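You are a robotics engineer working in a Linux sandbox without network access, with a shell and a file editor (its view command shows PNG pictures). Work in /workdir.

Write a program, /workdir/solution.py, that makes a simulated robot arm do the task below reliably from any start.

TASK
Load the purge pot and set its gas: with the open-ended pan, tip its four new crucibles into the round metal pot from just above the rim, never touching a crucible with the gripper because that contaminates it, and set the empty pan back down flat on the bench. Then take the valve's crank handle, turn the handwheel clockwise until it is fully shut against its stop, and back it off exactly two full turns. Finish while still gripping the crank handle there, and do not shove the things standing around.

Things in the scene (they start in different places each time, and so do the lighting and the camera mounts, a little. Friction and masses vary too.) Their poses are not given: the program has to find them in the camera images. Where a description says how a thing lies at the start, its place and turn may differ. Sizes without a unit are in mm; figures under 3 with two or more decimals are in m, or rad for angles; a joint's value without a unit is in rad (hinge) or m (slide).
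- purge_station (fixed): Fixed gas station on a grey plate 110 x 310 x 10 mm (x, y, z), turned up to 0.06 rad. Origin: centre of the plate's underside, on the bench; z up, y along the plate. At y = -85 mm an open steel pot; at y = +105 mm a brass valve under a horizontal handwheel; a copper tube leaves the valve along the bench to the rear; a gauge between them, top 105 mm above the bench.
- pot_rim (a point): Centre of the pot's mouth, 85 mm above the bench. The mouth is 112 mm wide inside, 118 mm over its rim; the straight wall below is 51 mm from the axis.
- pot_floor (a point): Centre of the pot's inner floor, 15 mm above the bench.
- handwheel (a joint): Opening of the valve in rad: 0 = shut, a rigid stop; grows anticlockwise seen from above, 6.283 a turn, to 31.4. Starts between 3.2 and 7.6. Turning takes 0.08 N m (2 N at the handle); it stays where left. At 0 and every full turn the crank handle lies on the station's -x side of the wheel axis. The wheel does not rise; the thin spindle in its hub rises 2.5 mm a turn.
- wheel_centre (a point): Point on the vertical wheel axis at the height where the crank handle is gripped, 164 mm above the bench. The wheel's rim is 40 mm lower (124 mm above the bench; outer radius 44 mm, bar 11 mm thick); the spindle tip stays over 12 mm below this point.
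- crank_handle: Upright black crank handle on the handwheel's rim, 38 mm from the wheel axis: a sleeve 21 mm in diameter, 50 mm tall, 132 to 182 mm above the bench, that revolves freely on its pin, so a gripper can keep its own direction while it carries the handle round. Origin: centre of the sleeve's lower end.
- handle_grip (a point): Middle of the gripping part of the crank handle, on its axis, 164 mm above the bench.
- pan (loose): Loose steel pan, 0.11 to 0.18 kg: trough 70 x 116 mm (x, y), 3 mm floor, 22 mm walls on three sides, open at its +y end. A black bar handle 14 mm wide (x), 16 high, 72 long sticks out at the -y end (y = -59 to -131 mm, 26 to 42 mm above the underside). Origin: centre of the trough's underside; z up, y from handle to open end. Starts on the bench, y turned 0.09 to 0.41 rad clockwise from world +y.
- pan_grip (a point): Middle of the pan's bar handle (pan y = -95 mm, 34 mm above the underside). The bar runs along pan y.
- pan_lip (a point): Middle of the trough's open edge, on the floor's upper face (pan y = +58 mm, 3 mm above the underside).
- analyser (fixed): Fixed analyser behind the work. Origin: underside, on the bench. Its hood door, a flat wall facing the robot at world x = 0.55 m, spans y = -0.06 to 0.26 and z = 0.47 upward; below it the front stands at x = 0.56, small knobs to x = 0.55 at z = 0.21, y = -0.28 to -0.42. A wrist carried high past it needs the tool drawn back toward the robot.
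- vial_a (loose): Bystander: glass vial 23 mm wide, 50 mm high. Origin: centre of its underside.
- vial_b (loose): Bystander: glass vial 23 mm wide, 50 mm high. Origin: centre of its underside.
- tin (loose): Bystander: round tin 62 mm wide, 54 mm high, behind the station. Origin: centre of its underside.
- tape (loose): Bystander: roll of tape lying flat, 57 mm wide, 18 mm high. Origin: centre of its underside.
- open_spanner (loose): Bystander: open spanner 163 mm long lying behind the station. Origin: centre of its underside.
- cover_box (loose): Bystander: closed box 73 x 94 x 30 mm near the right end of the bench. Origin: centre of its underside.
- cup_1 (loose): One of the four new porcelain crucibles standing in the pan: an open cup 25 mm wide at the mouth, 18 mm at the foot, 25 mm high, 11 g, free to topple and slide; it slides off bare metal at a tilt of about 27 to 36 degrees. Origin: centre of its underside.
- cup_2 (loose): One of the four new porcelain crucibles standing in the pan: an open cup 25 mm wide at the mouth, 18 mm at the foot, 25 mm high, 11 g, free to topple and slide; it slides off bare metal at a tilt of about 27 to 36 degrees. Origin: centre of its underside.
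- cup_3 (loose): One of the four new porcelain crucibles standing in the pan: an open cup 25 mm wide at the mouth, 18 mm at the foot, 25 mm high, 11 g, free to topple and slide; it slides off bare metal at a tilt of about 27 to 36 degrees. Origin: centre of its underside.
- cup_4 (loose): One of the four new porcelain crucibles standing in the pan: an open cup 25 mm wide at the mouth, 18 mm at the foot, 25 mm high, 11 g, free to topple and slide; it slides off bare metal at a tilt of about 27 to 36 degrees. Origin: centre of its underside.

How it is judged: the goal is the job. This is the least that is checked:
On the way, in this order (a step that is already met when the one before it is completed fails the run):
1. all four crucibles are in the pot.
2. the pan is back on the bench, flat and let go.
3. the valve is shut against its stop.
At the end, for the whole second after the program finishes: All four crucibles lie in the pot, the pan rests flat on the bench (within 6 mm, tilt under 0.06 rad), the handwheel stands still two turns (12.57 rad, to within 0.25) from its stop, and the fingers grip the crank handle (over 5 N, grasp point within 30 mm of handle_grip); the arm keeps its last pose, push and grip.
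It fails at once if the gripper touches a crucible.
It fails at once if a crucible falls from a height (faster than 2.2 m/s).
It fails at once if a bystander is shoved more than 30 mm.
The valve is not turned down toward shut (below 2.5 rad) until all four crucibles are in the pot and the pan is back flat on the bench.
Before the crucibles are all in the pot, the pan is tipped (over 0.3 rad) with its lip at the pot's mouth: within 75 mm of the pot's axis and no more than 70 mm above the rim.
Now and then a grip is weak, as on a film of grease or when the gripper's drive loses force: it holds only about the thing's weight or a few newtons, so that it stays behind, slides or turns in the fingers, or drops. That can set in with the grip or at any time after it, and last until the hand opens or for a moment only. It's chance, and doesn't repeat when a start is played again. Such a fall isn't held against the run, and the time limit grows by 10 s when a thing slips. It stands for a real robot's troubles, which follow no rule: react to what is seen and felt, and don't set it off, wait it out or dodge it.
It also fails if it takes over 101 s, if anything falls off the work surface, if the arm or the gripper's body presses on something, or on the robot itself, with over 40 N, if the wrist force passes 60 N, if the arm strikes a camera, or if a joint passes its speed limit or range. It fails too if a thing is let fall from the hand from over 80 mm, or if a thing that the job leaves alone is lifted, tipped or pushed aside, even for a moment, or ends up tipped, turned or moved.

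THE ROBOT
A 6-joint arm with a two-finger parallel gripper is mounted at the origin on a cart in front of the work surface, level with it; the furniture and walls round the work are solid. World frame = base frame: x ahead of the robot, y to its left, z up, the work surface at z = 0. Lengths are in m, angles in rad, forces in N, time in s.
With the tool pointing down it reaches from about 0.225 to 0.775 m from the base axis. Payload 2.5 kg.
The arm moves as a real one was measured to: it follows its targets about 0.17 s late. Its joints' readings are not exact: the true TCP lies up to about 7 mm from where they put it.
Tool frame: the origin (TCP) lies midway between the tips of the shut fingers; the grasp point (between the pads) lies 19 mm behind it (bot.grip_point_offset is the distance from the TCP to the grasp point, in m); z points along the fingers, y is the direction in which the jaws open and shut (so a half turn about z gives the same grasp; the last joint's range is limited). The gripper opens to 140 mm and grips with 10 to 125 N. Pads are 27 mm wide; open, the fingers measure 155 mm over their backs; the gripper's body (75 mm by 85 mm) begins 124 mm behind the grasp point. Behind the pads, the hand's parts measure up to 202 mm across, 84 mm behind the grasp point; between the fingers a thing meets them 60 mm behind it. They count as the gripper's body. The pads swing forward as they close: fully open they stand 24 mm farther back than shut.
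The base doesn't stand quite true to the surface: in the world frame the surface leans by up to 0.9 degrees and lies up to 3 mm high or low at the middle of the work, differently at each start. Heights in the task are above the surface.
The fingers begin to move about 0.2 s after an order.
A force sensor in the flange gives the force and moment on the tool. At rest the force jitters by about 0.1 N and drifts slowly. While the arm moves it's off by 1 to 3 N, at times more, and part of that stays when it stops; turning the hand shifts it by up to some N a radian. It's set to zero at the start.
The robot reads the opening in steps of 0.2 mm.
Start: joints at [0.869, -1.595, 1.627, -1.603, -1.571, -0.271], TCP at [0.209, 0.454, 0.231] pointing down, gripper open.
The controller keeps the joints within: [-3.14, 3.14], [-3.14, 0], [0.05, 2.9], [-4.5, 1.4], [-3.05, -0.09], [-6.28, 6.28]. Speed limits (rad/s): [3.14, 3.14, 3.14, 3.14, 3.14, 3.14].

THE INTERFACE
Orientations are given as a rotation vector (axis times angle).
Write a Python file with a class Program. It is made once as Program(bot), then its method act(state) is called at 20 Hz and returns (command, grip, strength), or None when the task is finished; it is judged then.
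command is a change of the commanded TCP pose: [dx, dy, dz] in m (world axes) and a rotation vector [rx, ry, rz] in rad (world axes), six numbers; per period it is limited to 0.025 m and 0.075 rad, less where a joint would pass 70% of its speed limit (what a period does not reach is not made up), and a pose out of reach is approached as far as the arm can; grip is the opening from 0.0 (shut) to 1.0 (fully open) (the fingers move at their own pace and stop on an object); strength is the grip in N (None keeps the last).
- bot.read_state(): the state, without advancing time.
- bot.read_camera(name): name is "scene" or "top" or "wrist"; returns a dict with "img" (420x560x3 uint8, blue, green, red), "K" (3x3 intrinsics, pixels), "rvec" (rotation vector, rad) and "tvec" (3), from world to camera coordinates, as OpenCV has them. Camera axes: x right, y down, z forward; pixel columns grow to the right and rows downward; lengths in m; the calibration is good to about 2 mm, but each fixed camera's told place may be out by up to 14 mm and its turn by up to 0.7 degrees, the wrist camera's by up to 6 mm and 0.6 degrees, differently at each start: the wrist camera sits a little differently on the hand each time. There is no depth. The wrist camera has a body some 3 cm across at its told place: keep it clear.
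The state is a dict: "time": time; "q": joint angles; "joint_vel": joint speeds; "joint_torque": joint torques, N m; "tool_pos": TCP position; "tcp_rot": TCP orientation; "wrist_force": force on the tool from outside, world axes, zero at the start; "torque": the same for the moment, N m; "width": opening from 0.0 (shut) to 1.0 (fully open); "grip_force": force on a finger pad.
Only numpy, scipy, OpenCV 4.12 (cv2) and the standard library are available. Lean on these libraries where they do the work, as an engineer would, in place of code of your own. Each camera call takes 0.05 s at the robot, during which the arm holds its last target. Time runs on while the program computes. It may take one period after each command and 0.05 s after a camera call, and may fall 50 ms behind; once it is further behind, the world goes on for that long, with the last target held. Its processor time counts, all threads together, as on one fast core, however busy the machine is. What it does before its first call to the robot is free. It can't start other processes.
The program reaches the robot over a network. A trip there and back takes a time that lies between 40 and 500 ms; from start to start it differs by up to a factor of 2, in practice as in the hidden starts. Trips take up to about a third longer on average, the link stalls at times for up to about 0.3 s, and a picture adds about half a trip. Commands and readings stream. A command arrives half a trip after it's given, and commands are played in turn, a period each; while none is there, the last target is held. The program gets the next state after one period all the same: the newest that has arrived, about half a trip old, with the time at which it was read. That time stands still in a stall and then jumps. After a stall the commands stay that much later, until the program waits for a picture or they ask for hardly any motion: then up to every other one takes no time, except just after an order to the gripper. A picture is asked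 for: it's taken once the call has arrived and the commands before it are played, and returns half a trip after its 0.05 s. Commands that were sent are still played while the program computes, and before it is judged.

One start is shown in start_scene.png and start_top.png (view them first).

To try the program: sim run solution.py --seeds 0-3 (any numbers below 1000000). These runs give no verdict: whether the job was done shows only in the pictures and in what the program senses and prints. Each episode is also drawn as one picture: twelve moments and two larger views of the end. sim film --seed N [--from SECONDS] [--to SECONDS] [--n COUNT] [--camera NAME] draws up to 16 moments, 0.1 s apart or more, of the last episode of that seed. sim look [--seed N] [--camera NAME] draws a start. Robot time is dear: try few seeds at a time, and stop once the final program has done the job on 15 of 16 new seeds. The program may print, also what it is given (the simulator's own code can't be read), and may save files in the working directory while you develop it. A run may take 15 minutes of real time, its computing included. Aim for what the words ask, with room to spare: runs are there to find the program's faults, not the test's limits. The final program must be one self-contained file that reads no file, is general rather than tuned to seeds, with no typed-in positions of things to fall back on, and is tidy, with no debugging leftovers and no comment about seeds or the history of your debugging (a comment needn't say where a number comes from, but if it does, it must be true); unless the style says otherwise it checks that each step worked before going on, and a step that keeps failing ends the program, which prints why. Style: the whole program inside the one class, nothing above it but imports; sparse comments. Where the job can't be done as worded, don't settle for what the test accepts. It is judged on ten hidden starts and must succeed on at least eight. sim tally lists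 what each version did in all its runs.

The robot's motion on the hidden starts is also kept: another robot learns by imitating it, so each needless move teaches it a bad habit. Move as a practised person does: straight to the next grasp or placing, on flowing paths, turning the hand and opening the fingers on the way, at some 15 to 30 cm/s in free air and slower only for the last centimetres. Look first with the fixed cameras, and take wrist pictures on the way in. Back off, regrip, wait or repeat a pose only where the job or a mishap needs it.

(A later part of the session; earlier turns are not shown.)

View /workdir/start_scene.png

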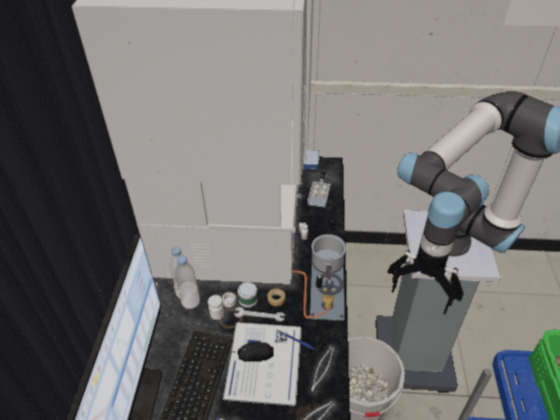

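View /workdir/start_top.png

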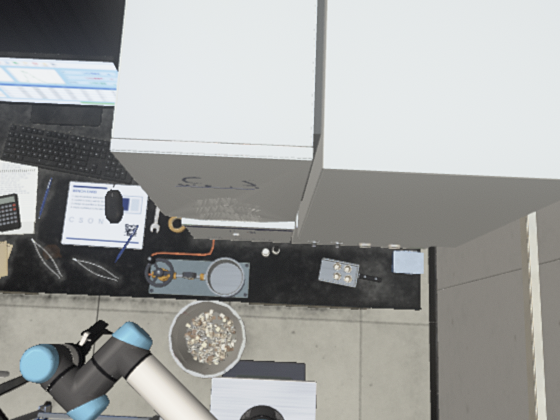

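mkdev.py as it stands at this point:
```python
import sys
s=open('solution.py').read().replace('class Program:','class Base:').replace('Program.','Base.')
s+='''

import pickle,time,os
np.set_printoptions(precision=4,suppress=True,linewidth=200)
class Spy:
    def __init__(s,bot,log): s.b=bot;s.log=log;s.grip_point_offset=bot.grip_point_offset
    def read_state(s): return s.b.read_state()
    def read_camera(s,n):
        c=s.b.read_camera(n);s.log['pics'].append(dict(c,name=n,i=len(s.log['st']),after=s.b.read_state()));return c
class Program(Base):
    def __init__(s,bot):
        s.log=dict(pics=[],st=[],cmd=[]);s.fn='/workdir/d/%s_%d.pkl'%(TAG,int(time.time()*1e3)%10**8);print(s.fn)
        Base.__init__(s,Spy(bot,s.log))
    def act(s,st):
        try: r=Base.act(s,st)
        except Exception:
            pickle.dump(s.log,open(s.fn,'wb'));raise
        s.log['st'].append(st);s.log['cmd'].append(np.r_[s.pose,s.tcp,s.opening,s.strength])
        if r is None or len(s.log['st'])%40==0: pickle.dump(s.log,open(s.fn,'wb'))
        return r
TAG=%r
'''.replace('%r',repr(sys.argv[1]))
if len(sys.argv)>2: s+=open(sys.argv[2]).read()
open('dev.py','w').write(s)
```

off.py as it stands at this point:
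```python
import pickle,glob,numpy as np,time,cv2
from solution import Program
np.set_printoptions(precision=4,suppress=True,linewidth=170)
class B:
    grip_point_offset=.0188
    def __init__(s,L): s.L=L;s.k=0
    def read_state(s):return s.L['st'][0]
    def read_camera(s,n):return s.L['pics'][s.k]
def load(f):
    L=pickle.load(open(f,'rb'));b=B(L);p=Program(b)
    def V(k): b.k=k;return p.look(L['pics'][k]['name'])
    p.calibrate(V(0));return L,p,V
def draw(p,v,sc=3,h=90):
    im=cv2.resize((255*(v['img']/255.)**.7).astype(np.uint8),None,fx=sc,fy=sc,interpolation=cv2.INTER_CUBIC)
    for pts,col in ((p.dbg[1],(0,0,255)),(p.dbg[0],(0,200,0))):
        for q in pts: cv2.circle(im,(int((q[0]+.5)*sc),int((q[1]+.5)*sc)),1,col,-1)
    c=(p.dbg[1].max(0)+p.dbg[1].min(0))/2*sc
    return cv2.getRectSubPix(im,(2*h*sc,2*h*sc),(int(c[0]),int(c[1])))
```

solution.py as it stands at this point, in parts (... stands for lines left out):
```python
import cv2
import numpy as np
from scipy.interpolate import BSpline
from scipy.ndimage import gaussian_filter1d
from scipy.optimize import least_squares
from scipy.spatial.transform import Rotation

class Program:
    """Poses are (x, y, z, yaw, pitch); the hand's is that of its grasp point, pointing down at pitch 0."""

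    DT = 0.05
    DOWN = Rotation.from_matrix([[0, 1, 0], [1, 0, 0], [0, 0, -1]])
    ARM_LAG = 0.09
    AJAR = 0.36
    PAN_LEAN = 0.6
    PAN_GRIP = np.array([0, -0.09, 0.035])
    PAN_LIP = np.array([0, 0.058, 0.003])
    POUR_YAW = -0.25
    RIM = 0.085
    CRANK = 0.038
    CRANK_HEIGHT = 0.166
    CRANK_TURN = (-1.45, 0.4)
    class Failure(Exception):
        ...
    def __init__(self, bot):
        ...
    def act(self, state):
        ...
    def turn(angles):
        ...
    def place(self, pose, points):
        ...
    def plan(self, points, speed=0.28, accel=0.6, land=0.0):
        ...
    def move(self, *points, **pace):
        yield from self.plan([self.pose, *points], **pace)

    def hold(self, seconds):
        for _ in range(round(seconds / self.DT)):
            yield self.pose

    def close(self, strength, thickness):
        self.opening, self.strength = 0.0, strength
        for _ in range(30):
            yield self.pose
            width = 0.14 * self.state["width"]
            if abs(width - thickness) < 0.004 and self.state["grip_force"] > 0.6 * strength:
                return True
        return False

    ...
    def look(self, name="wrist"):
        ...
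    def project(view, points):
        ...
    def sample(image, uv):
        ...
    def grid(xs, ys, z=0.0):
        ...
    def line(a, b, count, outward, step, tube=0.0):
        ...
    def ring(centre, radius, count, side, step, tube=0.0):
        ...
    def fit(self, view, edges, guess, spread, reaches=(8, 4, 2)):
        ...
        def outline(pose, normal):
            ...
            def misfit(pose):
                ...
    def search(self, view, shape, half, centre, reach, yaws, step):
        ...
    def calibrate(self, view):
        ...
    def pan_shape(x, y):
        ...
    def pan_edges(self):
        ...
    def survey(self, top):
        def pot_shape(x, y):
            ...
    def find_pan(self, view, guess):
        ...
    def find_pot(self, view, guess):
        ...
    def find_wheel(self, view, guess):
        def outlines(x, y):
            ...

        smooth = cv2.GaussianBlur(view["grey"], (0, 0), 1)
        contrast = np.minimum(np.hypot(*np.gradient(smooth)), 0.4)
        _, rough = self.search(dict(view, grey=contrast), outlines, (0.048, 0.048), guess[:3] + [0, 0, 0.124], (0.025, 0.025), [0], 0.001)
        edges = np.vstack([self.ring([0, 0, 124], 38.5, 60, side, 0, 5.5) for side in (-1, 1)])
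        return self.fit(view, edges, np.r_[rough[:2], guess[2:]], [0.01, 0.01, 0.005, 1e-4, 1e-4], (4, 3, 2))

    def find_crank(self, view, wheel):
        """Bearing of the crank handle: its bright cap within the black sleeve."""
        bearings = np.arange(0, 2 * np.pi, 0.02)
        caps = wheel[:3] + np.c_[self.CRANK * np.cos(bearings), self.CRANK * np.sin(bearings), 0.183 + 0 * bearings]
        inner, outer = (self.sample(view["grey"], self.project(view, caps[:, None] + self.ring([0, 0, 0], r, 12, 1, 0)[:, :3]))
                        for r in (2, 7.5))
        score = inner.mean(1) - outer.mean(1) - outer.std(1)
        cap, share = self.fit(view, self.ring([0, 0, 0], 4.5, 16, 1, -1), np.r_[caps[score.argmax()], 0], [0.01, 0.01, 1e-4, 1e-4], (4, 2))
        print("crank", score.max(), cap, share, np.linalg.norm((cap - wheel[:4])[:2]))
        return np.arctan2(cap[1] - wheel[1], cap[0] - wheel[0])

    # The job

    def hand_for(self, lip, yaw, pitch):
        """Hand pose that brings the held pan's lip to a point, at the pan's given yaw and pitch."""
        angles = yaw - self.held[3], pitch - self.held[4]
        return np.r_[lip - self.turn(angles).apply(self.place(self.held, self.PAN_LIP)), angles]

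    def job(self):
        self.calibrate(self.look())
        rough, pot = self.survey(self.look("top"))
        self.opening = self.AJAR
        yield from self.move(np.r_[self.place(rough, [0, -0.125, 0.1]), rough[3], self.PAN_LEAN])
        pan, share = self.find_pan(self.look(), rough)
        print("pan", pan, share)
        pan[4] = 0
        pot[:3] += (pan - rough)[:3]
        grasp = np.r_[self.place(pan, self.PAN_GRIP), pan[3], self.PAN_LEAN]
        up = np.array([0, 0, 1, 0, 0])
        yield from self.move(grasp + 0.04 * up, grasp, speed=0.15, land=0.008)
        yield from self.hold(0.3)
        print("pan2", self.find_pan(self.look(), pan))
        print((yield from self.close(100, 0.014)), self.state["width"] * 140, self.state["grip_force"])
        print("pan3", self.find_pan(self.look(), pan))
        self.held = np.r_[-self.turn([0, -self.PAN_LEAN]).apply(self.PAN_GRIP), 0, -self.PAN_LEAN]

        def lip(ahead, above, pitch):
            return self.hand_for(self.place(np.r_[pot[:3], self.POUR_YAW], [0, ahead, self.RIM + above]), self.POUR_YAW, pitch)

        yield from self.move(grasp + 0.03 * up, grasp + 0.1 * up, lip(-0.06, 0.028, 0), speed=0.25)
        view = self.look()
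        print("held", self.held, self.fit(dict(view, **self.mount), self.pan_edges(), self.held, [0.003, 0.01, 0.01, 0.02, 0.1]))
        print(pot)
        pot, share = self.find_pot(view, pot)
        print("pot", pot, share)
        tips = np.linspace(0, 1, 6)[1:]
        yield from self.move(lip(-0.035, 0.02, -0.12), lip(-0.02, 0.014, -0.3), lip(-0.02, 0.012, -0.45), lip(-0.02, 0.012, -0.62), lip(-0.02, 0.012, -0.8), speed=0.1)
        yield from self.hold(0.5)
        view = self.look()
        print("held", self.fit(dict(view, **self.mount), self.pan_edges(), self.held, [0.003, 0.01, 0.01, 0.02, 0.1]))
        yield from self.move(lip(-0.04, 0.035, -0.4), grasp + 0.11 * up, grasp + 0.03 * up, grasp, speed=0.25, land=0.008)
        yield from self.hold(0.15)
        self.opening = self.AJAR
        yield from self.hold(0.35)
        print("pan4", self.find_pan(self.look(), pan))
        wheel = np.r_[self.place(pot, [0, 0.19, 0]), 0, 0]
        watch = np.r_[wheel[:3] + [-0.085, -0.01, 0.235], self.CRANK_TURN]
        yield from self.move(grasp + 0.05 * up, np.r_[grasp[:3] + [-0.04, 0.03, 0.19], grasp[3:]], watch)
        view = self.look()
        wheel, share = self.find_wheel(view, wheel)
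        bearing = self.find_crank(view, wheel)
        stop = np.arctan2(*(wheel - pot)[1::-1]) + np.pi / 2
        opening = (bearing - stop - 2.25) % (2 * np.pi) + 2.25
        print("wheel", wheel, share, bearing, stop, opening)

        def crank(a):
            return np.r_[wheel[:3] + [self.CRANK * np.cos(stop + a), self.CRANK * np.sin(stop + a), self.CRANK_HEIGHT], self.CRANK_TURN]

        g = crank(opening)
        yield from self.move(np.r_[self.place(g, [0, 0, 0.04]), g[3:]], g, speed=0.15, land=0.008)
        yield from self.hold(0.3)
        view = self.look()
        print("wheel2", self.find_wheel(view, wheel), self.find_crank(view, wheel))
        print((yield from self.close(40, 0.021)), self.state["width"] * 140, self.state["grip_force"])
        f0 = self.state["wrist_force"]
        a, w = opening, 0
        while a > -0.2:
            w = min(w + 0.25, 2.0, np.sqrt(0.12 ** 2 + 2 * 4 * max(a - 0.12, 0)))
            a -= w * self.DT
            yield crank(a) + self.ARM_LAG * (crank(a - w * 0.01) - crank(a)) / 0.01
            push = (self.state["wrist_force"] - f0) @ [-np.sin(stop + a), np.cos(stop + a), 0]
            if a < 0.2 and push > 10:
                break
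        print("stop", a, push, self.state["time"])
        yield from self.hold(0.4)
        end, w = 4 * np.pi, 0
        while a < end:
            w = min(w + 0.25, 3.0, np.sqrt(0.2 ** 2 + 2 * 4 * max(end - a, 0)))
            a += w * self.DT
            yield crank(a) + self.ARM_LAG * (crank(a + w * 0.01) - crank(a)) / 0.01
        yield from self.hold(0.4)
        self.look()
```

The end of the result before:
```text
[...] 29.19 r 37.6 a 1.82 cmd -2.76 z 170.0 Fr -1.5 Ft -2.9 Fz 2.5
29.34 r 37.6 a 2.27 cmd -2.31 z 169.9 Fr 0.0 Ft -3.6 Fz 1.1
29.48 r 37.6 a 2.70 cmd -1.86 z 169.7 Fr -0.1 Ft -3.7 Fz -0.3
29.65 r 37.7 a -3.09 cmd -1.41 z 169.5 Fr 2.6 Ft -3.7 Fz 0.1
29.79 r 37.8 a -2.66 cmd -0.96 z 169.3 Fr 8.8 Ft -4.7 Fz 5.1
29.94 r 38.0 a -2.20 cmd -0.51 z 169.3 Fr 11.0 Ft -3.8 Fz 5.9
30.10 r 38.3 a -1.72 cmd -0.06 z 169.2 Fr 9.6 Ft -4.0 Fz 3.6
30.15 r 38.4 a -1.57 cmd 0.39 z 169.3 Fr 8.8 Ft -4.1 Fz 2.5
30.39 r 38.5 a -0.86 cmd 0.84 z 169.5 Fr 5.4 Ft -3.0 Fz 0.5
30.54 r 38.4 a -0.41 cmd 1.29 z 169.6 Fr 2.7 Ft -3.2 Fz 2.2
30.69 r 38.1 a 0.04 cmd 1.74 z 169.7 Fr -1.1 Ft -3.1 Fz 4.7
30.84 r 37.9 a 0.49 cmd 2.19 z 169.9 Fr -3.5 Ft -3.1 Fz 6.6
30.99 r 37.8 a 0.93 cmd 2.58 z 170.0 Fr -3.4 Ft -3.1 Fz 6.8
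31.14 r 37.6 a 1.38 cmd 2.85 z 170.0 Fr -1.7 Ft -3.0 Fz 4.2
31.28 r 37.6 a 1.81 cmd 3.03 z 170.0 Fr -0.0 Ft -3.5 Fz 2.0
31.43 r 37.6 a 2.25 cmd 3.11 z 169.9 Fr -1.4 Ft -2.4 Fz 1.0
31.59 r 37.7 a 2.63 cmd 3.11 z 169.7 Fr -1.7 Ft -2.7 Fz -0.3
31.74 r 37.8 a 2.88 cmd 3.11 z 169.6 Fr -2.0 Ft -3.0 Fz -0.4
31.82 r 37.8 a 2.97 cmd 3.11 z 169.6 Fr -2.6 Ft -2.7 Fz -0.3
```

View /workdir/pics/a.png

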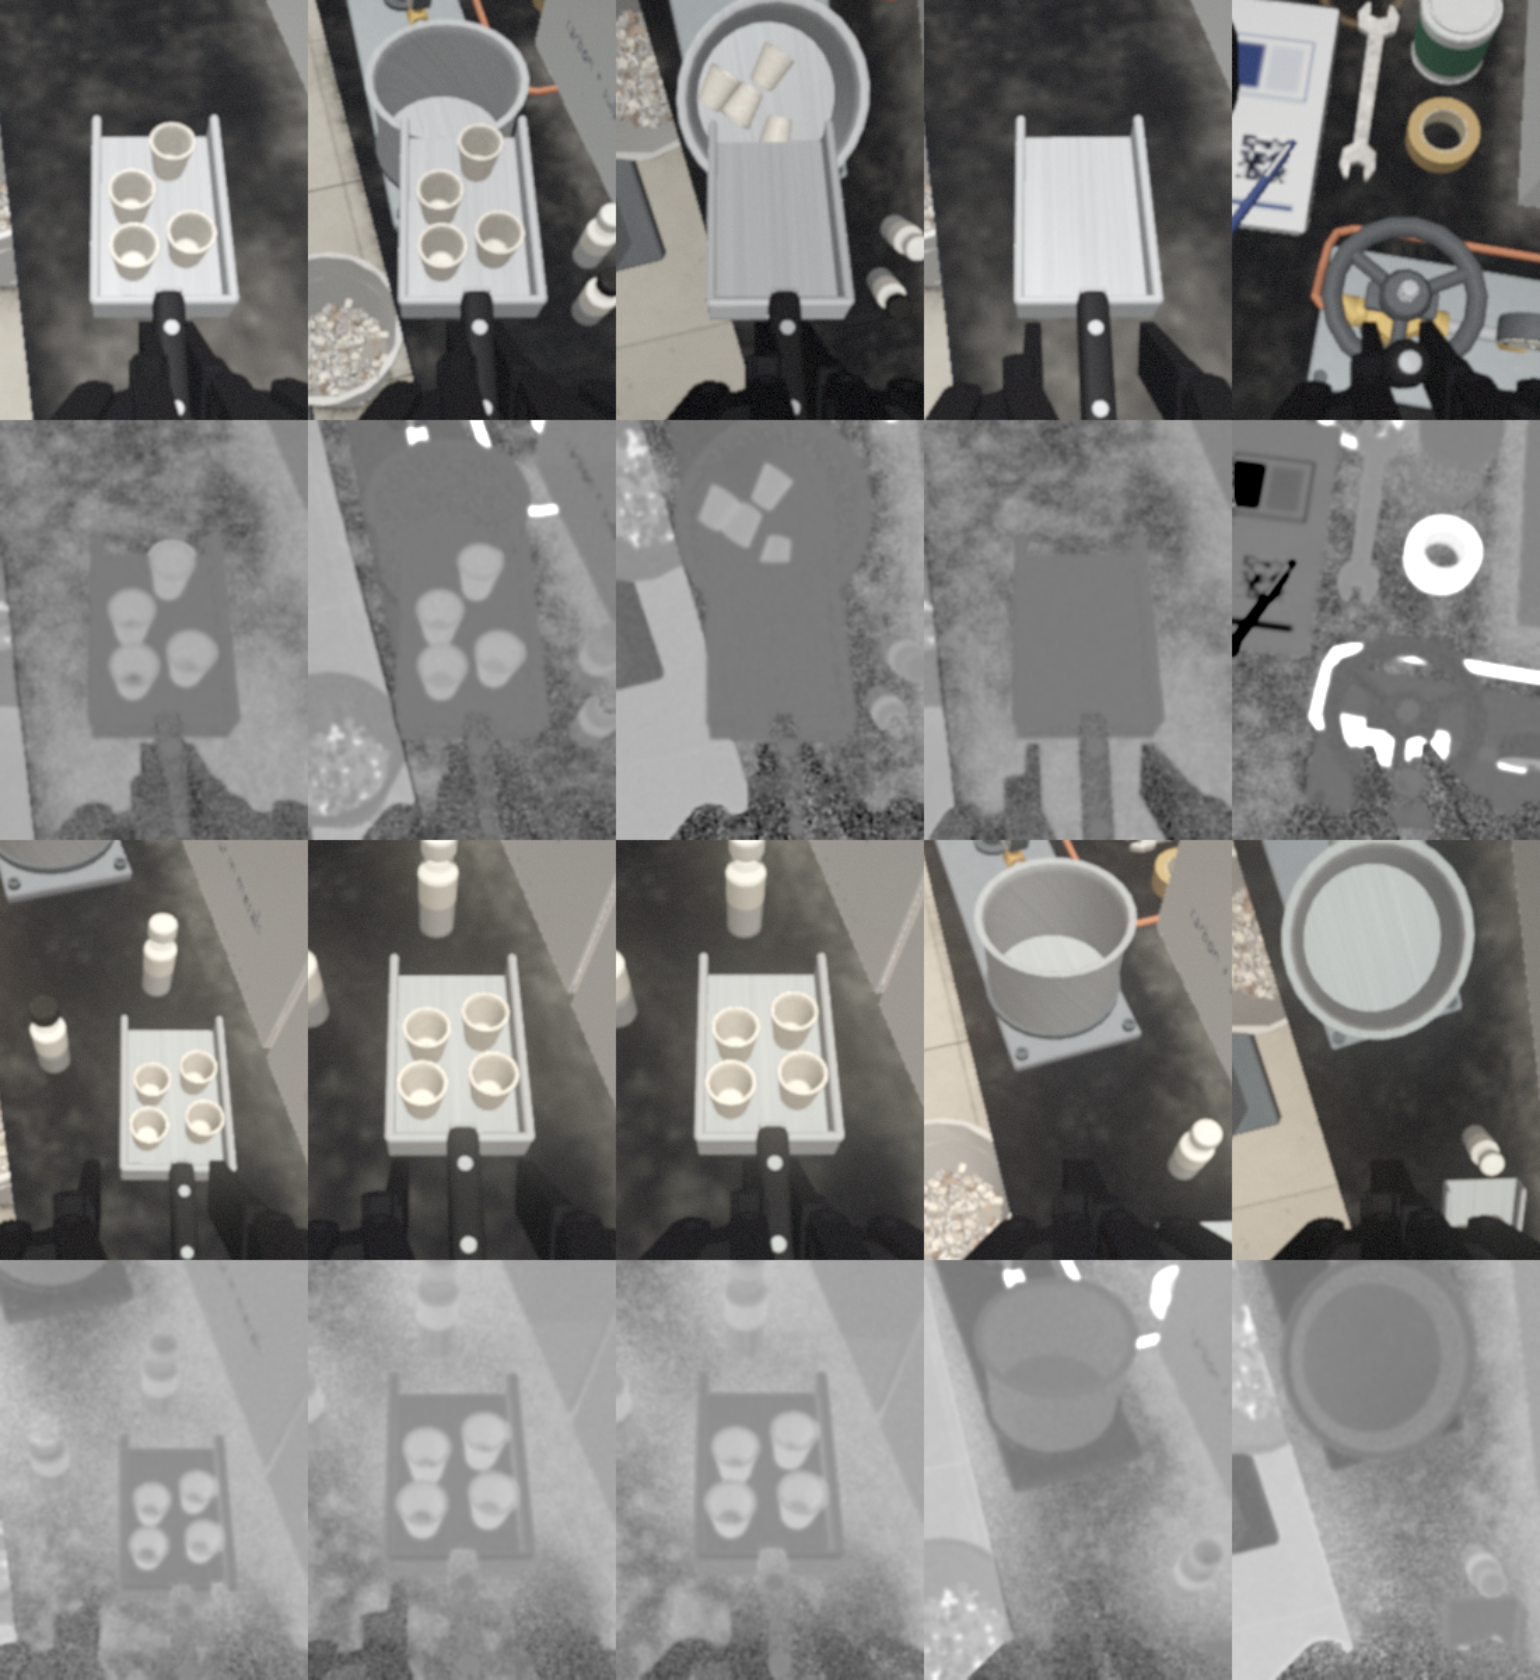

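```bash
cd /workdir; python3 - <<'E'
s=open('solution.py').read()
s=s[:s.index('    def find_crank')]+'''    def find_crank(self, view, wheel):
        """Bearing of the crank handle, known by the bright cap on its black sleeve."""
        bearings = np.arange(0, 2 * np.pi, 0.02)
        caps = wheel[:3] + np.c_[self.CRANK * np.cos(bearings), self.CRANK * np.sin(bearings), 0.183 + 0 * bearings]
        inner, outer = (self.sample(view["grey"], self.project(view, caps[:, None] + self.ring([0, 0, 0], r, 12, 1, 0)[:, :3]))
                        for r in (2, 7.5))
        best = caps[np.argmax(inner.mean(1) - outer.mean(1) - outer.std(1))]
        cap, share = self.fit(view, self.ring([0, 0, 0], 4.5, 16, 1, -1), np.r_[best, 0], [0.01, 0.01, 1e-4, 1e-4], (4, 2))
        x, y = cap[:2] - wheel[:2]
        print("crank", share, np.hypot(x, y), np.max(inner.mean(1) - outer.mean(1) - outer.std(1)))
        return np.arctan2(y, x) if share > 0.7 and abs(np.hypot(x, y) - self.CRANK) < 0.005 else None

    def find_held_pan(self, view):
        """Update the pan's pose in the hand; False if it is not seen there."""
        view, edges = dict(view, **self.mount), self.pan_edges()
        spread = [0.003, 0.01, 0.01, 0.02, 0.1]
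        pose, share = self.fit(view, edges, self.held, spread)
        shift = np.linalg.norm(self.place(pose, self.PAN_LIP) - self.place(self.held, self.PAN_LIP))
        print("held", pose, share, shift)
        if share > 0.5 and shift < 0.006:
            return True
        pose, share = max((self.fit(view, edges, self.seat(sag), spread) for sag in np.arange(0, 1.3, 0.1)), key=lambda r: r[1])
        print("held again", pose, share)
        if share > 0.4:
            self.held = pose
        return share > 0.4

    def porcelain(self, view, points):
        """Area in crucibles of the cream patches on a steel surface, given as a 1 mm grid."""
        patch = cv2.GaussianBlur(self.sample(view["img"], self.project(view, points)).astype(np.float32) + 10, (0, 0), 1.5)
        return np.log((patch[..., 1] + patch[..., 2]) / patch[..., 0])

    def cups_in_pan(self, view, pan):
        floor = self.grid(np.arange(-0.028, 0.028, 0.001), np.arange(-0.05, 0.054, 0.001), 0.003)
        warmth = self.porcelain(view, self.place(pan, floor))
        return np.sum(warmth > np.percentile(warmth, 15) + 0.045) / 550

    def cups_in_pot(self, view):
        floor = self.grid(*[np.arange(-0.05, 0.05, 0.001)] * 2, 0.027)
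        warmth = self.porcelain(view, self.pot[:3] + floor)[np.hypot(floor[..., 0], floor[..., 1]) < 0.049]
        return np.sum(warmth > np.percentile(warmth, 15) + 0.05) / 550

    # The pan

    def seat(self, sag=0.0):
        """The pan's pose in the hand when it has sagged by an angle about the grip."""
        angles = 0, -self.PAN_LEAN - sag
        return np.r_[-self.turn(angles).apply(self.PAN_GRIP), angles]

    def over_pan(self, point):
        return np.r_[self.place(self.pan, point), self.pan[3], self.PAN_LEAN]

    def over_pot(self, ahead, above, pitch):
        """Hand pose that puts the pan's lip ahead of the pot's axis and above its rim."""
        lip = self.place(np.r_[self.pot[:3], self.POUR_YAW], [0, ahead, self.RIM + above])
        angles = self.POUR_YAW, pitch - self.held[4]
        return np.r_[lip - self.turn(angles).apply(self.place(self.held, self.PAN_LIP)), angles]

    def see_pan_on_bench(self):
        for _ in range(2):
            view = self.look()
            pan, share = self.find_pan(view, self.pan)
            print("pan", pan, share, self.cups_in_pan(view, pan), self.state["time"])
            if share > 0.55:
                self.pan = np.r_[pan[:4], 0]
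                return view
            yield from self.hold(0.3)
        raise self.Failure("the pan is not seen lying flat on the bench")

    def take_pan(self):
        for _ in range(self.TRIES):
            grasp = self.over_pan(self.PAN_GRIP)
            yield from self.move(grasp + 0.6 * (self.pose[2] - grasp[2]) * self.UP, grasp, speed=0.18, land=0.006)
            self.held = self.seat()
            if (yield from self.close(100, self.BAR)):
                lifted = yield from self.carry(self.BAR, grasp + 0.028 * self.UP)
                if not lifted:
                    yield from self.hold(0.2)
                seen = self.find_held_pan(self.look())
                if lifted and seen and self.gripping(self.BAR) and np.allclose(self.held, self.seat()):
                    return
                print("The pan slipped as it was lifted; gripping it again.")
                if self.state["width"] > self.SHUT:
                    yield from self.lower_pan()
            yield from self.release()
            yield from self.see_pan_on_bench()
        raise self.Failure("the pan keeps slipping out of the fingers")

    def pour(self):
        """True once the pan is seen empty over the pot."""
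        yield from self.carry(self.BAR, self.pose + 0.02 * self.UP, self.pose + 0.07 * self.UP, self.over_pot(-0.045, 0.025, 0))
        view = self.look()
        if not self.find_held_pan(view):
            return False
        pot, share = self.find_pot(view, self.pot)
        print("pot", pot, pot - self.pot, share, self.cups_in_pan(dict(view, **self.mount), self.held), self.state["time"])
        if share < 0.4:
            raise self.Failure("the pot's rim was not found")
        self.pot = pot
        pitch = 0
        for tilt in (-0.8, -0.95, -1.05):
            path = [self.over_pot(-0.024, 0.013, p) for p in np.linspace(pitch, tilt, 6)[1:]]
            yield from self.move(*path, speed=0.13)
            yield from self.hold(0.45)
            view, pitch = self.look(), tilt
            if not self.find_held_pan(view):
                return False
            left = self.cups_in_pan(dict(view, **self.mount), self.held)
            print("left", left, self.cups_in_pot(view), self.state["time"])
            if left < 0.2:
                return True
        raise self.Failure("crucibles stay in the tipped pan")

    def lower_pan(self, *via):
        """Lay the pan where it came from; one that has sagged lands lip first and pivots flat in eased fingers."""
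        angles = self.pan[3], self.PAN_LEAN
        offset = self.turn(angles).apply(self.place(self.held, self.PAN_GRIP))
        lip, sag = self.place(self.pan, self.PAN_LIP), -min(self.PAN_LEAN + self.held[4], 0)
        arc = [np.r_[lip + self.turn([self.pan[3], -a]).apply(self.PAN_GRIP - self.PAN_LIP) - offset, angles]
               for a in np.linspace(sag, 0, 6)]
        above = [arc[0] + h * self.UP for h in (0.11, 0.03)] if via else []
        if np.allclose(self.held, self.seat()) and self.gripping(self.BAR):
            yield from self.move(*via, *above, arc[-1], land=0.006)
            return
        if via:
            yield from self.move(*via, *above, arc[0] + 0.01 * self.UP, speed=0.2, accel=0.4)
        self.strength = 10
        yield from self.move(*arc[0 if via else 1:], speed=0.08, land=0.01)

    # The valve

    def on_crank(self, opening):
        bearing = self.shut + opening
        return np.r_[self.wheel[:3] + [self.CRANK * np.cos(bearing), self.CRANK * np.sin(bearing), self.CRANK_HEIGHT], self.CRANK_TURN]

    def over_wheel(self):
        return np.r_[self.wheel[:3] + [-0.085, -0.01, 0.235], self.CRANK_TURN]

    def set_valve(self, bearing):
        """Unwrap a bearing of the handle to the opening nearest the last known one."""
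        self.valve += (bearing - self.shut - self.valve + np.pi) % (2 * np.pi) - np.pi

    def follow_valve(self):
        hand = self.state["tool_pos"] - Rotation.from_rotvec(self.state["tcp_rot"]).apply([0, 0, self.bot.grip_point_offset])
        self.set_valve(np.arctan2(hand[1] - self.wheel[1], hand[0] - self.wheel[0]))

    def see_wheel(self):
        for _ in range(2):
            view = self.look()
            wheel, share = self.find_wheel(view, self.wheel)
            print("wheel", wheel, wheel - self.wheel, share, self.state["time"])
            bearing = self.find_crank(view, wheel)
            if share > 0.45 and bearing is not None:
                self.wheel = wheel
                return bearing
            yield from self.hold(0.3)
        raise self.Failure("the handwheel or its crank handle was not found")

    def take_crank(self):
        grasp = self.on_crank(self.valve)
        via = [np.r_[self.place(grasp, [0, 0, 0.04]), grasp[3:]]] if self.pose[2] > grasp[2] + 0.02 else []
        yield from self.move(*via, grasp, speed=0.18, land=0.006)
        self.unloaded = np.array(self.state["wrist_force"])
        return (yield from self.close(20, self.SLEEVE))

    def crank(self, goal):
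        """Wind to an opening, or down to the stop if there is no goal; False if the grip gives way."""
        a, rate = self.valve, 0.0
        for _ in range(300):
            self.follow_valve()
            force = self.state["wrist_force"] - self.unloaded
            if not self.gripping(self.SLEEVE) or np.linalg.norm(force) > 35:
                return False
            radial, tangential, _ = self.turn([self.shut + self.valve]).inv().apply(force)
            if goal is None:
                if self.valve < 0.3 and tangential > 8:
                    return True
                if self.valve < -0.5:
                    raise self.Failure("the valve's stop was not felt")
                left = min(0.03, self.valve - 0.07) - a
            else:
                if abs(self.valve - goal) < 0.02:
                    return True
                left = goal - a
            wanted = np.sign(left) * min(3.3, np.sqrt(12 * abs(left)), abs(left) / (2 * self.DT))
            rate = np.clip(wanted, rate - 0.45, rate + 0.45)
            a += rate * self.DT
            # The circle's centre gives way to radial force, and the target leads the lagging arm.
            self.wheel[:3] += self.turn([self.shut + self.valve]).apply([2e-4 * self.DT * np.clip(radial, -15, 15), 0, 0])
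            pose = self.on_crank(a)
            yield pose + self.ARM_LAG * rate * (self.on_crank(a + 0.01) - pose) / 0.01
        raise self.Failure("the handwheel does not turn")

    def set_gas(self):
        self.wheel = np.r_[self.place(self.pot, [0, 0.19, 0]), 0, 0]
        yield from self.move(self.pose + 0.05 * self.UP, self.pose + [-0.04, 0.03, 0.19, 0, 0], self.over_wheel())
        bearing = yield from self.see_wheel()
        self.shut = np.arctan2(*(self.wheel - self.pot)[1::-1]) + np.pi / 2
        self.valve = (3.2 + 7.6) / 2
        goal = None
        for _ in range(self.TRIES):
            self.set_valve(bearing)
            print("valve", self.valve, self.shut)
            if (yield from self.take_crank()):
                if goal is None and (yield from self.crank(None)):
                    goal = self.valve + 4 * np.pi
                    print("stop", self.valve, self.state["time"])
                if goal is not None and (yield from self.crank(goal)):
                    yield from self.hold(0.2)
                    if self.gripping(self.SLEEVE):
                        print("end", self.valve - 4 * np.pi, self.wheel, self.find_crank(self.look(), self.wheel) - self.shut, self.state["time"])
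                        return
            print("The crank handle slipped; gripping it again.", self.state["time"])
            yield from self.hold(0.2)
            if self.state["width"] > self.SHUT:
                yield from self.release()
                bearing = self.find_crank(self.look(), self.wheel)
                if bearing is not None and np.linalg.norm(self.on_crank(bearing - self.shut) - self.pose) < 0.018:
                    continue
            yield from self.move(self.pose + 0.045 * self.UP)
            self.opening = self.AJAR
            yield from self.move(self.over_wheel())
            bearing = yield from self.see_wheel()
        raise self.Failure("the crank handle keeps slipping out of the fingers")

    def job(self):
        self.calibrate(self.look())
        rough, self.pot = self.survey(self.look("top"))
        self.pan, self.opening = rough, self.AJAR
        yield from self.move(self.over_pan([0, -0.125, 0.1]))
        yield from self.see_pan_on_bench()
        self.pot[:3] += (self.pan - rough)[:3]
        yield from self.take_pan()
        if not (yield from self.pour()):
            raise self.Failure("lost")
        yield from self.lower_pan(self.over_pot(-0.045, 0.035, -0.4))
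        yield from self.release()
        yield from self.see_pan_on_bench()
        yield from self.set_gas()
'''
a=s.index('    def close(');b=s.index('    # Vision')
s=s[:a]+'''    def gripping(self, thickness):
        return abs(0.14 * self.state["width"] - thickness) < 0.005 and self.state["grip_force"] > 0.5 * self.strength

    def close(self, strength, thickness):
        self.opening, self.strength = 0.0, strength
        for _ in range(30):
            yield self.pose
            if self.gripping(thickness):
                return True
        return False

    def release(self):
        yield from self.hold(0.1)
        self.opening = self.AJAR
        for _ in range(40):
            yield self.pose
            if self.state["width"] > 0.6 * self.AJAR:
                return
        raise self.Failure("the fingers do not open")

    def carry(self, thickness, *points, **pace):
        """Move, but stop and return False as soon as the grip gives way."""
        for pose in self.plan([self.pose, *points], **pace):
            yield pose
            if not self.gripping(thickness):
                return False
        return True

'''+s[b:]
s=s.replace("    AJAR = 0.36\n","    UP = np.array([0, 0, 1, 0, 0])\n    TRIES = 5\n    AJAR = 0.36\n    SHUT = 0.05\n    BAR = 0.0135\n    SLEEVE = 0.021\n")
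open('solution.py','w').write(s)
E
python3 mkdev.py p3; sim run dev.py --seeds 1-4
```

```text
seed 1: ran (26.42 s, 0.06 s of it while the program computed)
  peaks (forces smoothed over 0.04 s; joint_speed as a share of its limit): {'wrist_N': 21.12, 'joint_speed': 0.57}
  printed:
    /workdir/d/p3_20014947.pkl
    cal [-0.004  -0.0033  0.0006  0.0087  0.0007  0.0008] 0.875
    pan [ 0.502  -0.0825 -0.0032 -0.2182  0.0005] 0.9125 4.22 3.5417
    held [ 0.0006  0.0554 -0.0807 -0.0006 -0.5981] 0.9375 0.0014303132507760081
    held [ 0.0007  0.0553 -0.0808 -0.0015 -0.5998] 0.7 0.0015571141386530004
    pot [0.4645 0.1991 0.0015 0.05   0.    ] [0.0036 0.0115 0.0047 0.     0.    ] 0.5833333333333334 5.0236363636363635 7.225
    held [ 0.0011  0.0573 -0.0849  0.018  -0.5305] 0.5625 0.005015255051753713
    left 0.0 3.069090909090909 9.7833
    pan [ 0.503  -0.0817 -0.0028 -0.22    0.0001] 0.95 0.0 12.7083
    wheel [ 0.4566  0.3929 -0.0022 -0.     -0.    ] [ 0.0016  0.004  -0.0037 -0.     -0.    ] 0.6916666666666667 16.0583
    crank 1.0 0.0392683535712209 3.2240896
    valve 4.55234362266017 3.1820640466974974
    stop -0.008462057902066888 20.2417
    crank 1.0 0.040675922691960256 2.8881605
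    end -0.02238583518019155 [ 0.4577  0.3936 -0.0022 -0.     -0.    ] -6.2592139582441755 24.7917
seed 2: ran (27.08 s, 0.07 s of it while the program computed)
  peaks (forces smoothed over 0.04 s; joint_speed as a share of its limit): {'wrist_N': 18.94, 'joint_speed': 0.61}
  printed:
    /workdir/d/p3_20014932.pkl
    cal [ 0.0016 -0.0049 -0.0007 -0.0021  0.0006 -0.0013] 0.875
    pan [ 0.4483 -0.152  -0.0065 -0.0234  0.0096] 0.95 4.492727272727273 3.8167
    held [ 0.0007  0.0551 -0.0808 -0.0009 -0.5933] 0.8875 0.0013599791992370024
    held [ 0.0006  0.0569 -0.0814  0.0039 -0.549 ] 0.65 0.004036591774908419
    pot [ 0.4646  0.1239  0.0006 -0.05    0.    ] [ 0.0041  0.0067  0.0071 -0.      0.    ] 0.7 4.947272727272727 7.5083
    held [ 0.0009  0.0554 -0.083   0.0072 -0.5536] 0.65 0.002542071394316727
    left 0.0 3.070909090909091 10.05
    pan [ 0.4492 -0.1511 -0.0065 -0.0268  0.0068] 0.95 0.0 12.95
    wheel [ 0.4756  0.3159 -0.0002  0.      0.    ] [ 0.0016  0.0023 -0.0008  0.      0.    ] 0.725 16.3333
    crank 1.0 0.03891593666535709 4.6122513
    valve 5.870017093722883 3.0841286856597585
    stop -0.005246470911481005 20.925
    crank 1.0 0.04019421426181056 4.633032
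    end -0.008648736392277812 [ 0.4751  0.316  -0.0002  0.      0.    ] 0.03464606943903892 25.4833
seed 3: stopped at 25.68 s: the program stopped with an error, or used up its computing time (25.68 s, 0.07 s of it while the program computed)
  peaks (forces smoothed over 0.04 s; joint_speed as a share of its limit): {'wrist_N': 17.64, 'joint_speed': 0.57}
  printed:
    Traceback (most recent call last):
      File "/workdir/dev.py", line 519, in act
        try: r=Base.act(s,st)
               ~~~~~~~~^^^^^^
      File "/workdir/dev.py", line 47, in act
        self.pose = np.array(next(self.steps))
                             ~~~~^^^^^^^^^^^^
      File "/workdir/dev.py", line 504, in job
        yield from self.set_gas()
      File "/workdir/dev.py", line 476, in set_gas
        print("end", self.valve - 4 * np.pi, self.wheel, self.find_crank(self.look(), self.wheel) - self.shut, self.state["time"])
                                                         ~~~~~~~~~~~~~~~~~~~~~~~~~~~~~~~~~~~~~~~~~^~~~~~~~~~~
    TypeError: unsupported operand type(s) for -: 'NoneType' and 'float'
    /workdir/d/p3_20014800.pkl
    cal [ 0.0004 -0.0009  0.0024  0.0034  0.0015  0.0008] 0.8958333333333334
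    pan [ 0.4615 -0.2285 -0.0091 -0.1671  0.0005] 0.95 3.9654545454545453 3.9917
    held [ 0.0007  0.0553 -0.0811  0.0008 -0.5953] 0.9125 0.0016250641499743472
    held [ 0.0008  0.0553 -0.081  -0.0003 -0.5961] 0.675 0.0016414533590783551
    pot [ 0.482   0.1358 -0.0049  0.05   -0.    ] [ 0.0052  0.0115  0.0042 -0.     -0.    ] 0.7083333333333334 4.505454545454546 7.8833
    held [ 0.0004  0.0538 -0.0825  0.0047 -0.6088] 0.6125 0.0033943387128894166
    left 0.0 3.3436363636363637 10.5083
    pan [ 0.4622 -0.2276 -0.0092 -0.1662  0.0031] 0.95 0.0 13.55
    wheel [ 0.4817  0.3283 -0.0054 -0.     -0.    ] [ 0.0092  0.0028 -0.0005 -0.     -0.    ] 0.8166666666666667 17.1417
    crank 1.0 0.0386758451867688 5.1622105
    valve 3.609499803788877 3.1432464997980913
    stop -0.003844571346361736 20.95
    crank 0.4375 0.03911757247985184 1.1091661
seed 4: ran (25.22 s, 0.07 s of it while the program computed)
  peaks (forces smoothed over 0.04 s; joint_speed as a share of its limit): {'wrist_N': 21.83, 'joint_speed': 0.57}
  printed:
    /workdir/d/p3_20014801.pkl
    cal [ 0.0002  0.0003 -0.0045  0.0078  0.0026  0.0008] 0.8958333333333334
    pan [ 0.4948 -0.0776  0.0003 -0.3237 -0.005 ] 0.975 4.852727272727273 3.425
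    held [ 0.0004  0.0554 -0.0806  0.0032 -0.6059] 0.925 0.0014054287461342605
    held [ 0.0007  0.0559 -0.0823  0.0056 -0.5876] 0.7375 0.002661096788987483
    pot [ 0.4758  0.1306  0.001  -0.05   -0.    ] [ 0.0032  0.0102  0.0006 -0.     -0.    ] 0.6583333333333333 5.212727272727273 6.9667
    held [ 0.0006  0.0505 -0.0782  0.0026 -0.5481] 0.6 0.00484335077104819
    left 0.0 3.28 9.45
    pan [ 0.4958 -0.0767  0.0006 -0.3228 -0.0043] 0.9375 0.0 12.0333
    wheel [ 0.4871  0.3217  0.0012 -0.      0.    ] [ 0.0018  0.0014  0.0003 -0.      0.    ] 0.8083333333333333 15.0667
    crank 1.0 0.03833391664220365 4.535057
    valve 5.8728441683412616 3.0825601144651538
    stop -0.014388234383388099 19.2
    crank 1.0 0.0392648942197162 4.6142073
    end -0.024890698349738116 [ 0.4873  0.3224  0.0012 -0.      0.    ] 0.014187209410030377 23.7
seed 1 drawn, picture: /workdir/pics/film_17_1.png
seed 2 drawn, picture: /workdir/pics/film_17_2.png
seed 3 drawn, picture: /workdir/pics/film_17_3.png
seed 4 drawn, picture: /workdir/pics/film_17_4.png
4 run
```

```bash
cd /workdir; cat > t7.py <<'E'
from off import *
rows=[]
for f in sorted(glob.glob('d/p3*')):
    L,p,V=load(f);rough,pot=p.survey(V(1));pan,_=p.find_pan(V(2),rough);r=[]
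    top=V(1)
    e=p.ring([0,0,82],56,40,1,-1,3);pt,q=p.fit(top,e,pot,[.02,.02,1e-4,1e-4,1e-4],(4,2));pn,q2=p.fit(top,p.pan_edges()[:],rough,[.02,.02,1e-4,.2,1e-4],(4,2))
    g=pot+np.r_[(pan-rough)[:3],0,0];a,_=p.find_pot(V(4),g);r.append(draw(p,V(4),h=80));b,_=p.find_pot(V(5),a)
    print('top refine',pt-pot,q,pn-rough,q2,'| guess err',(a-g)[:3],'overhead',(b-a)[:3])
    for k in (3,4,5):
        p.held=p.seat();p.find_held_pan(V(k));r.append(draw(p,V(k),h=80))
    rows.append(np.hstack(r))
cv2.imwrite('pics/a.png',np.vstack(rows))
E
python3 t7.py | grep top
```

View /workdir/pics/a.png

```bash
cd /workdir; sim film --seed 4 --from 7.2 --to 9.6 --n 16 --camera wrist
```

```text
top refine [-0.0002 -0.0051 -0.     -0.      0.    ] 0.625 [ 0.0005 -0.0004  0.      0.0266  0.    ] 1.0 | guess err [0.0052 0.0115 0.0042] overhead [ 0.0016 -0.0015  0.0066]
top refine [ 0.0003 -0.0064 -0.      0.      0.    ] 0.575 [-0.0005  0.0023 -0.     -0.0373 -0.    ] 1.0 | guess err [0.0032 0.0102 0.0006] overhead [ 0.0012 -0.0031  0.0067]
top refine [-0.0002 -0.0062  0.     -0.      0.    ] 0.55 [-0.0006  0.0018  0.     -0.0267  0.    ] 1.0 | guess err [0.0041 0.0067 0.0071] overhead [ 0.0017 -0.0009  0.0047]
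top refine [ 0.0002 -0.0065  0.     -0.      0.    ] 0.55 [-0.0011  0.0009  0.     -0.0207  0.    ] 1.0 | guess err [0.0036 0.0115 0.0047] overhead [0.002  0.0003 0.0053]
```

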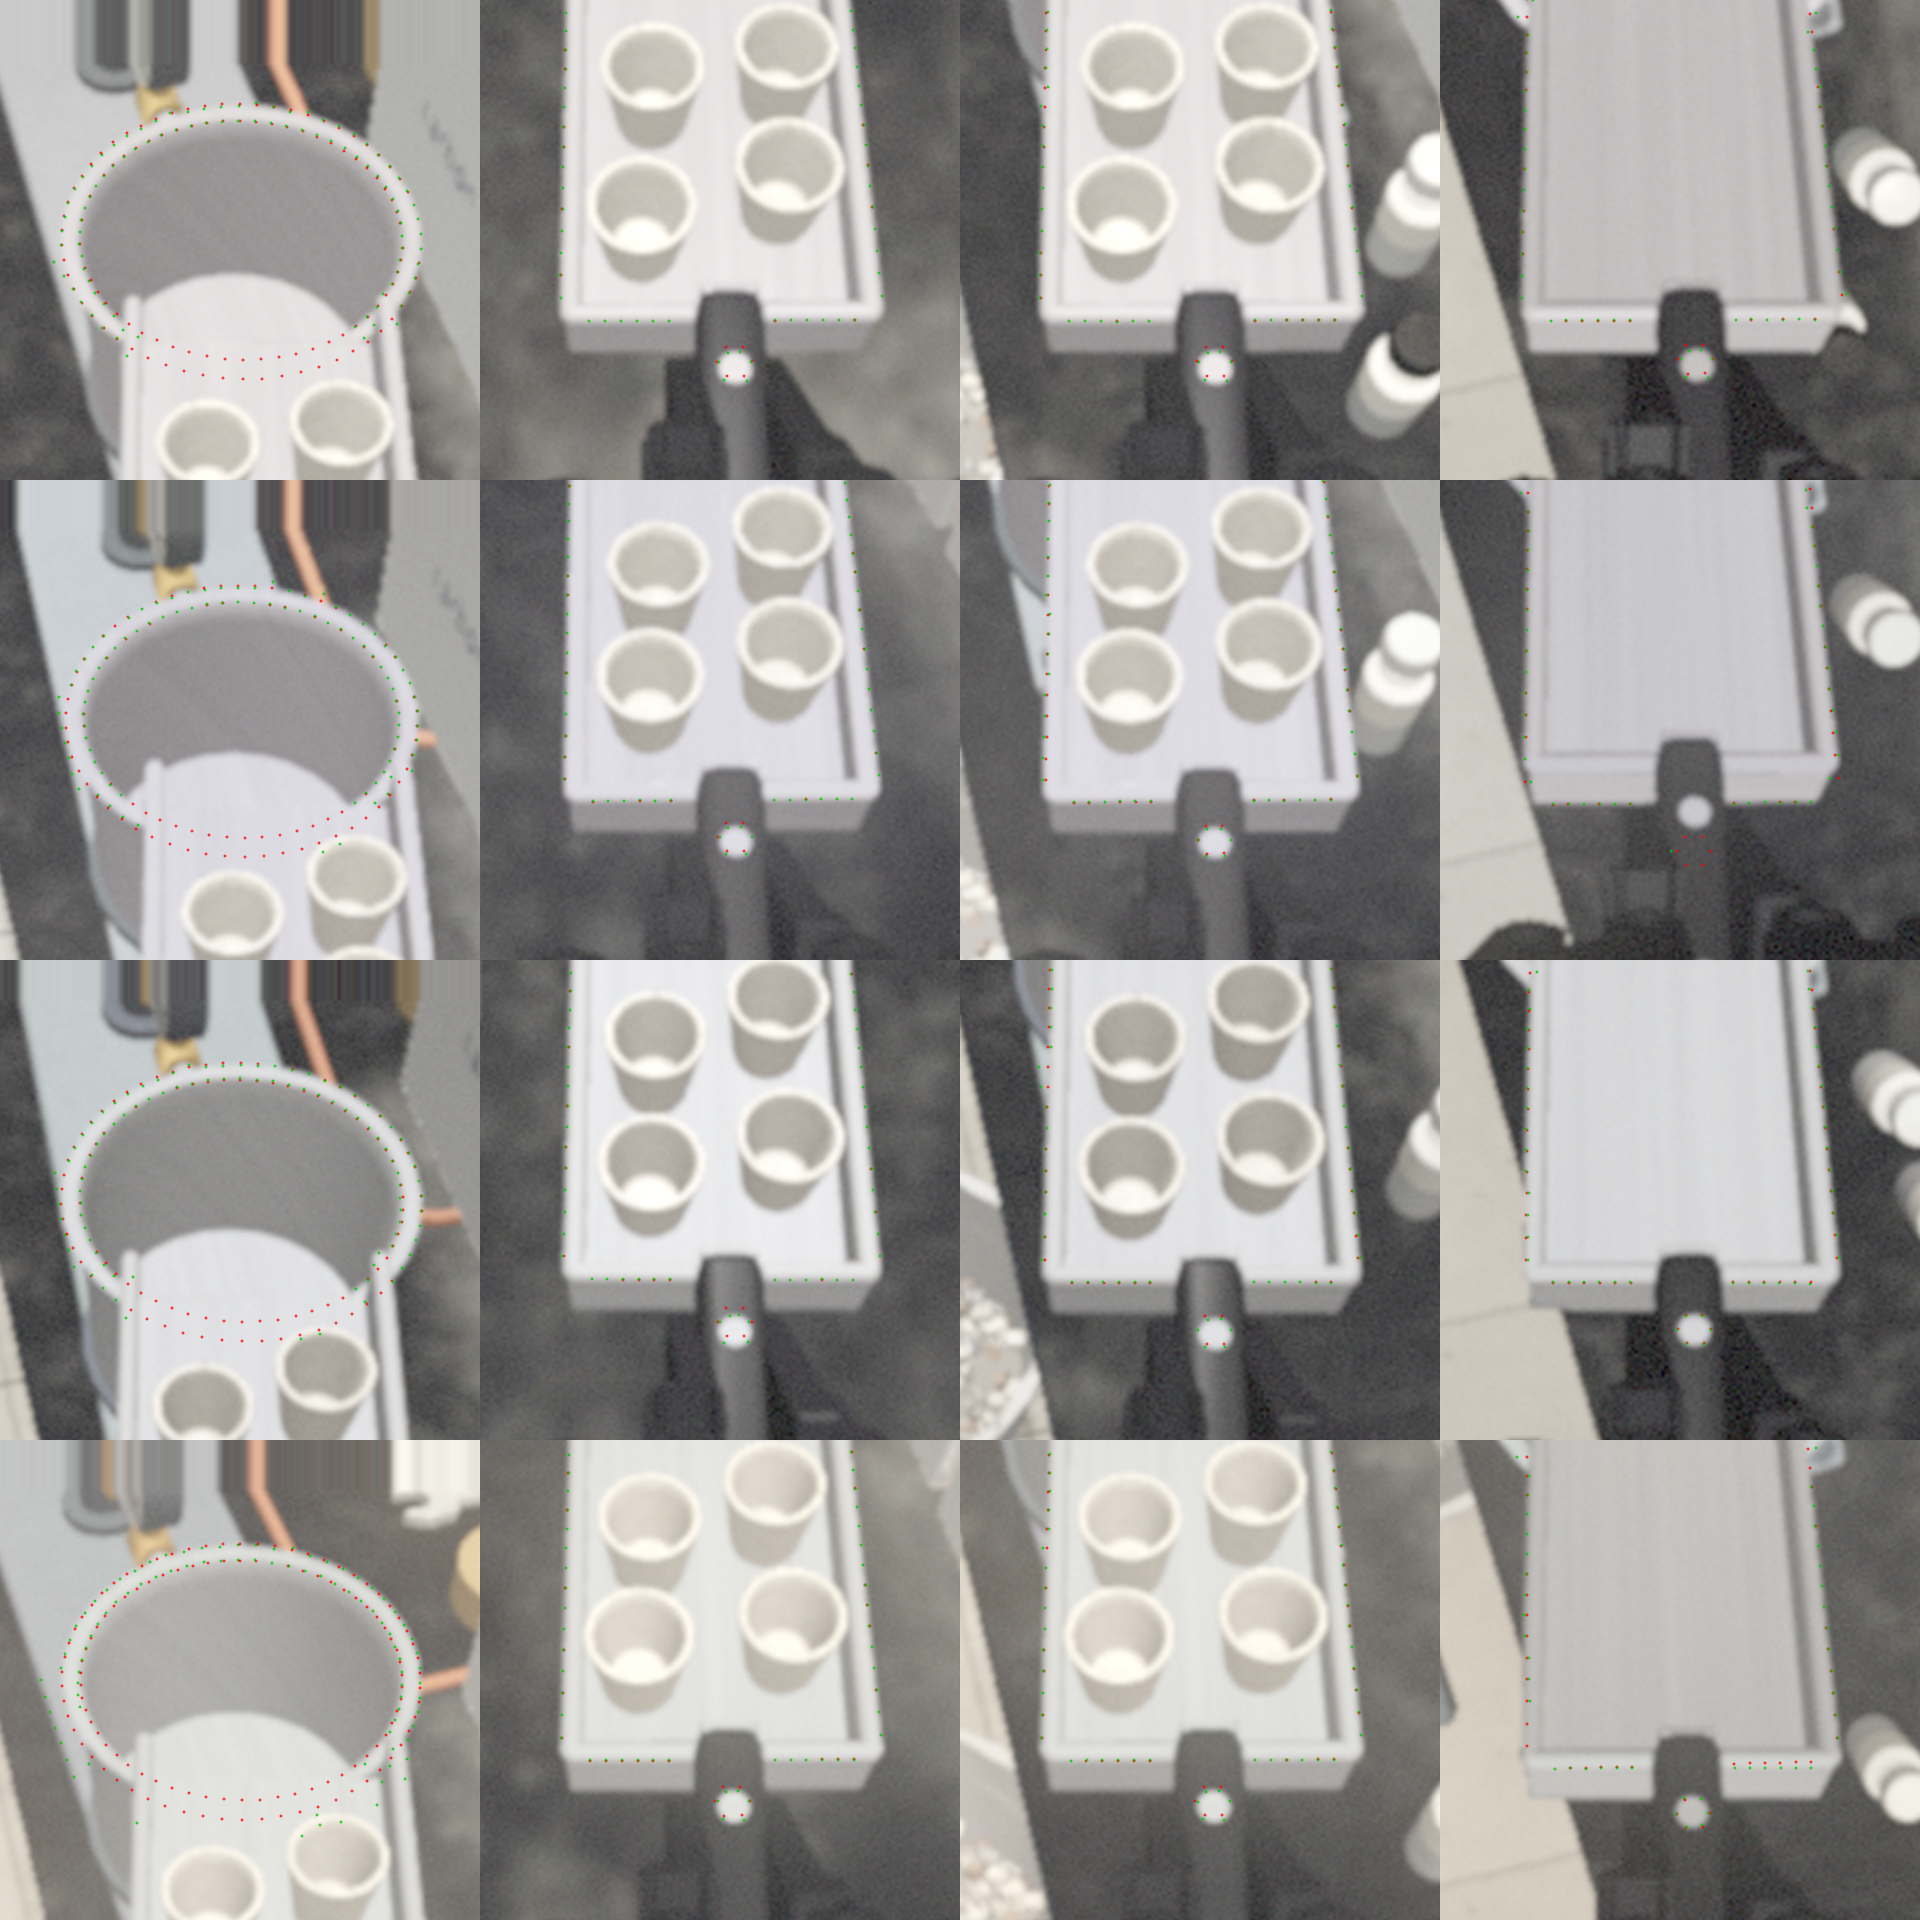

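```text
picture: /workdir/pics/part_1_4.png
```

View /workdir/pics/part_1_4.png

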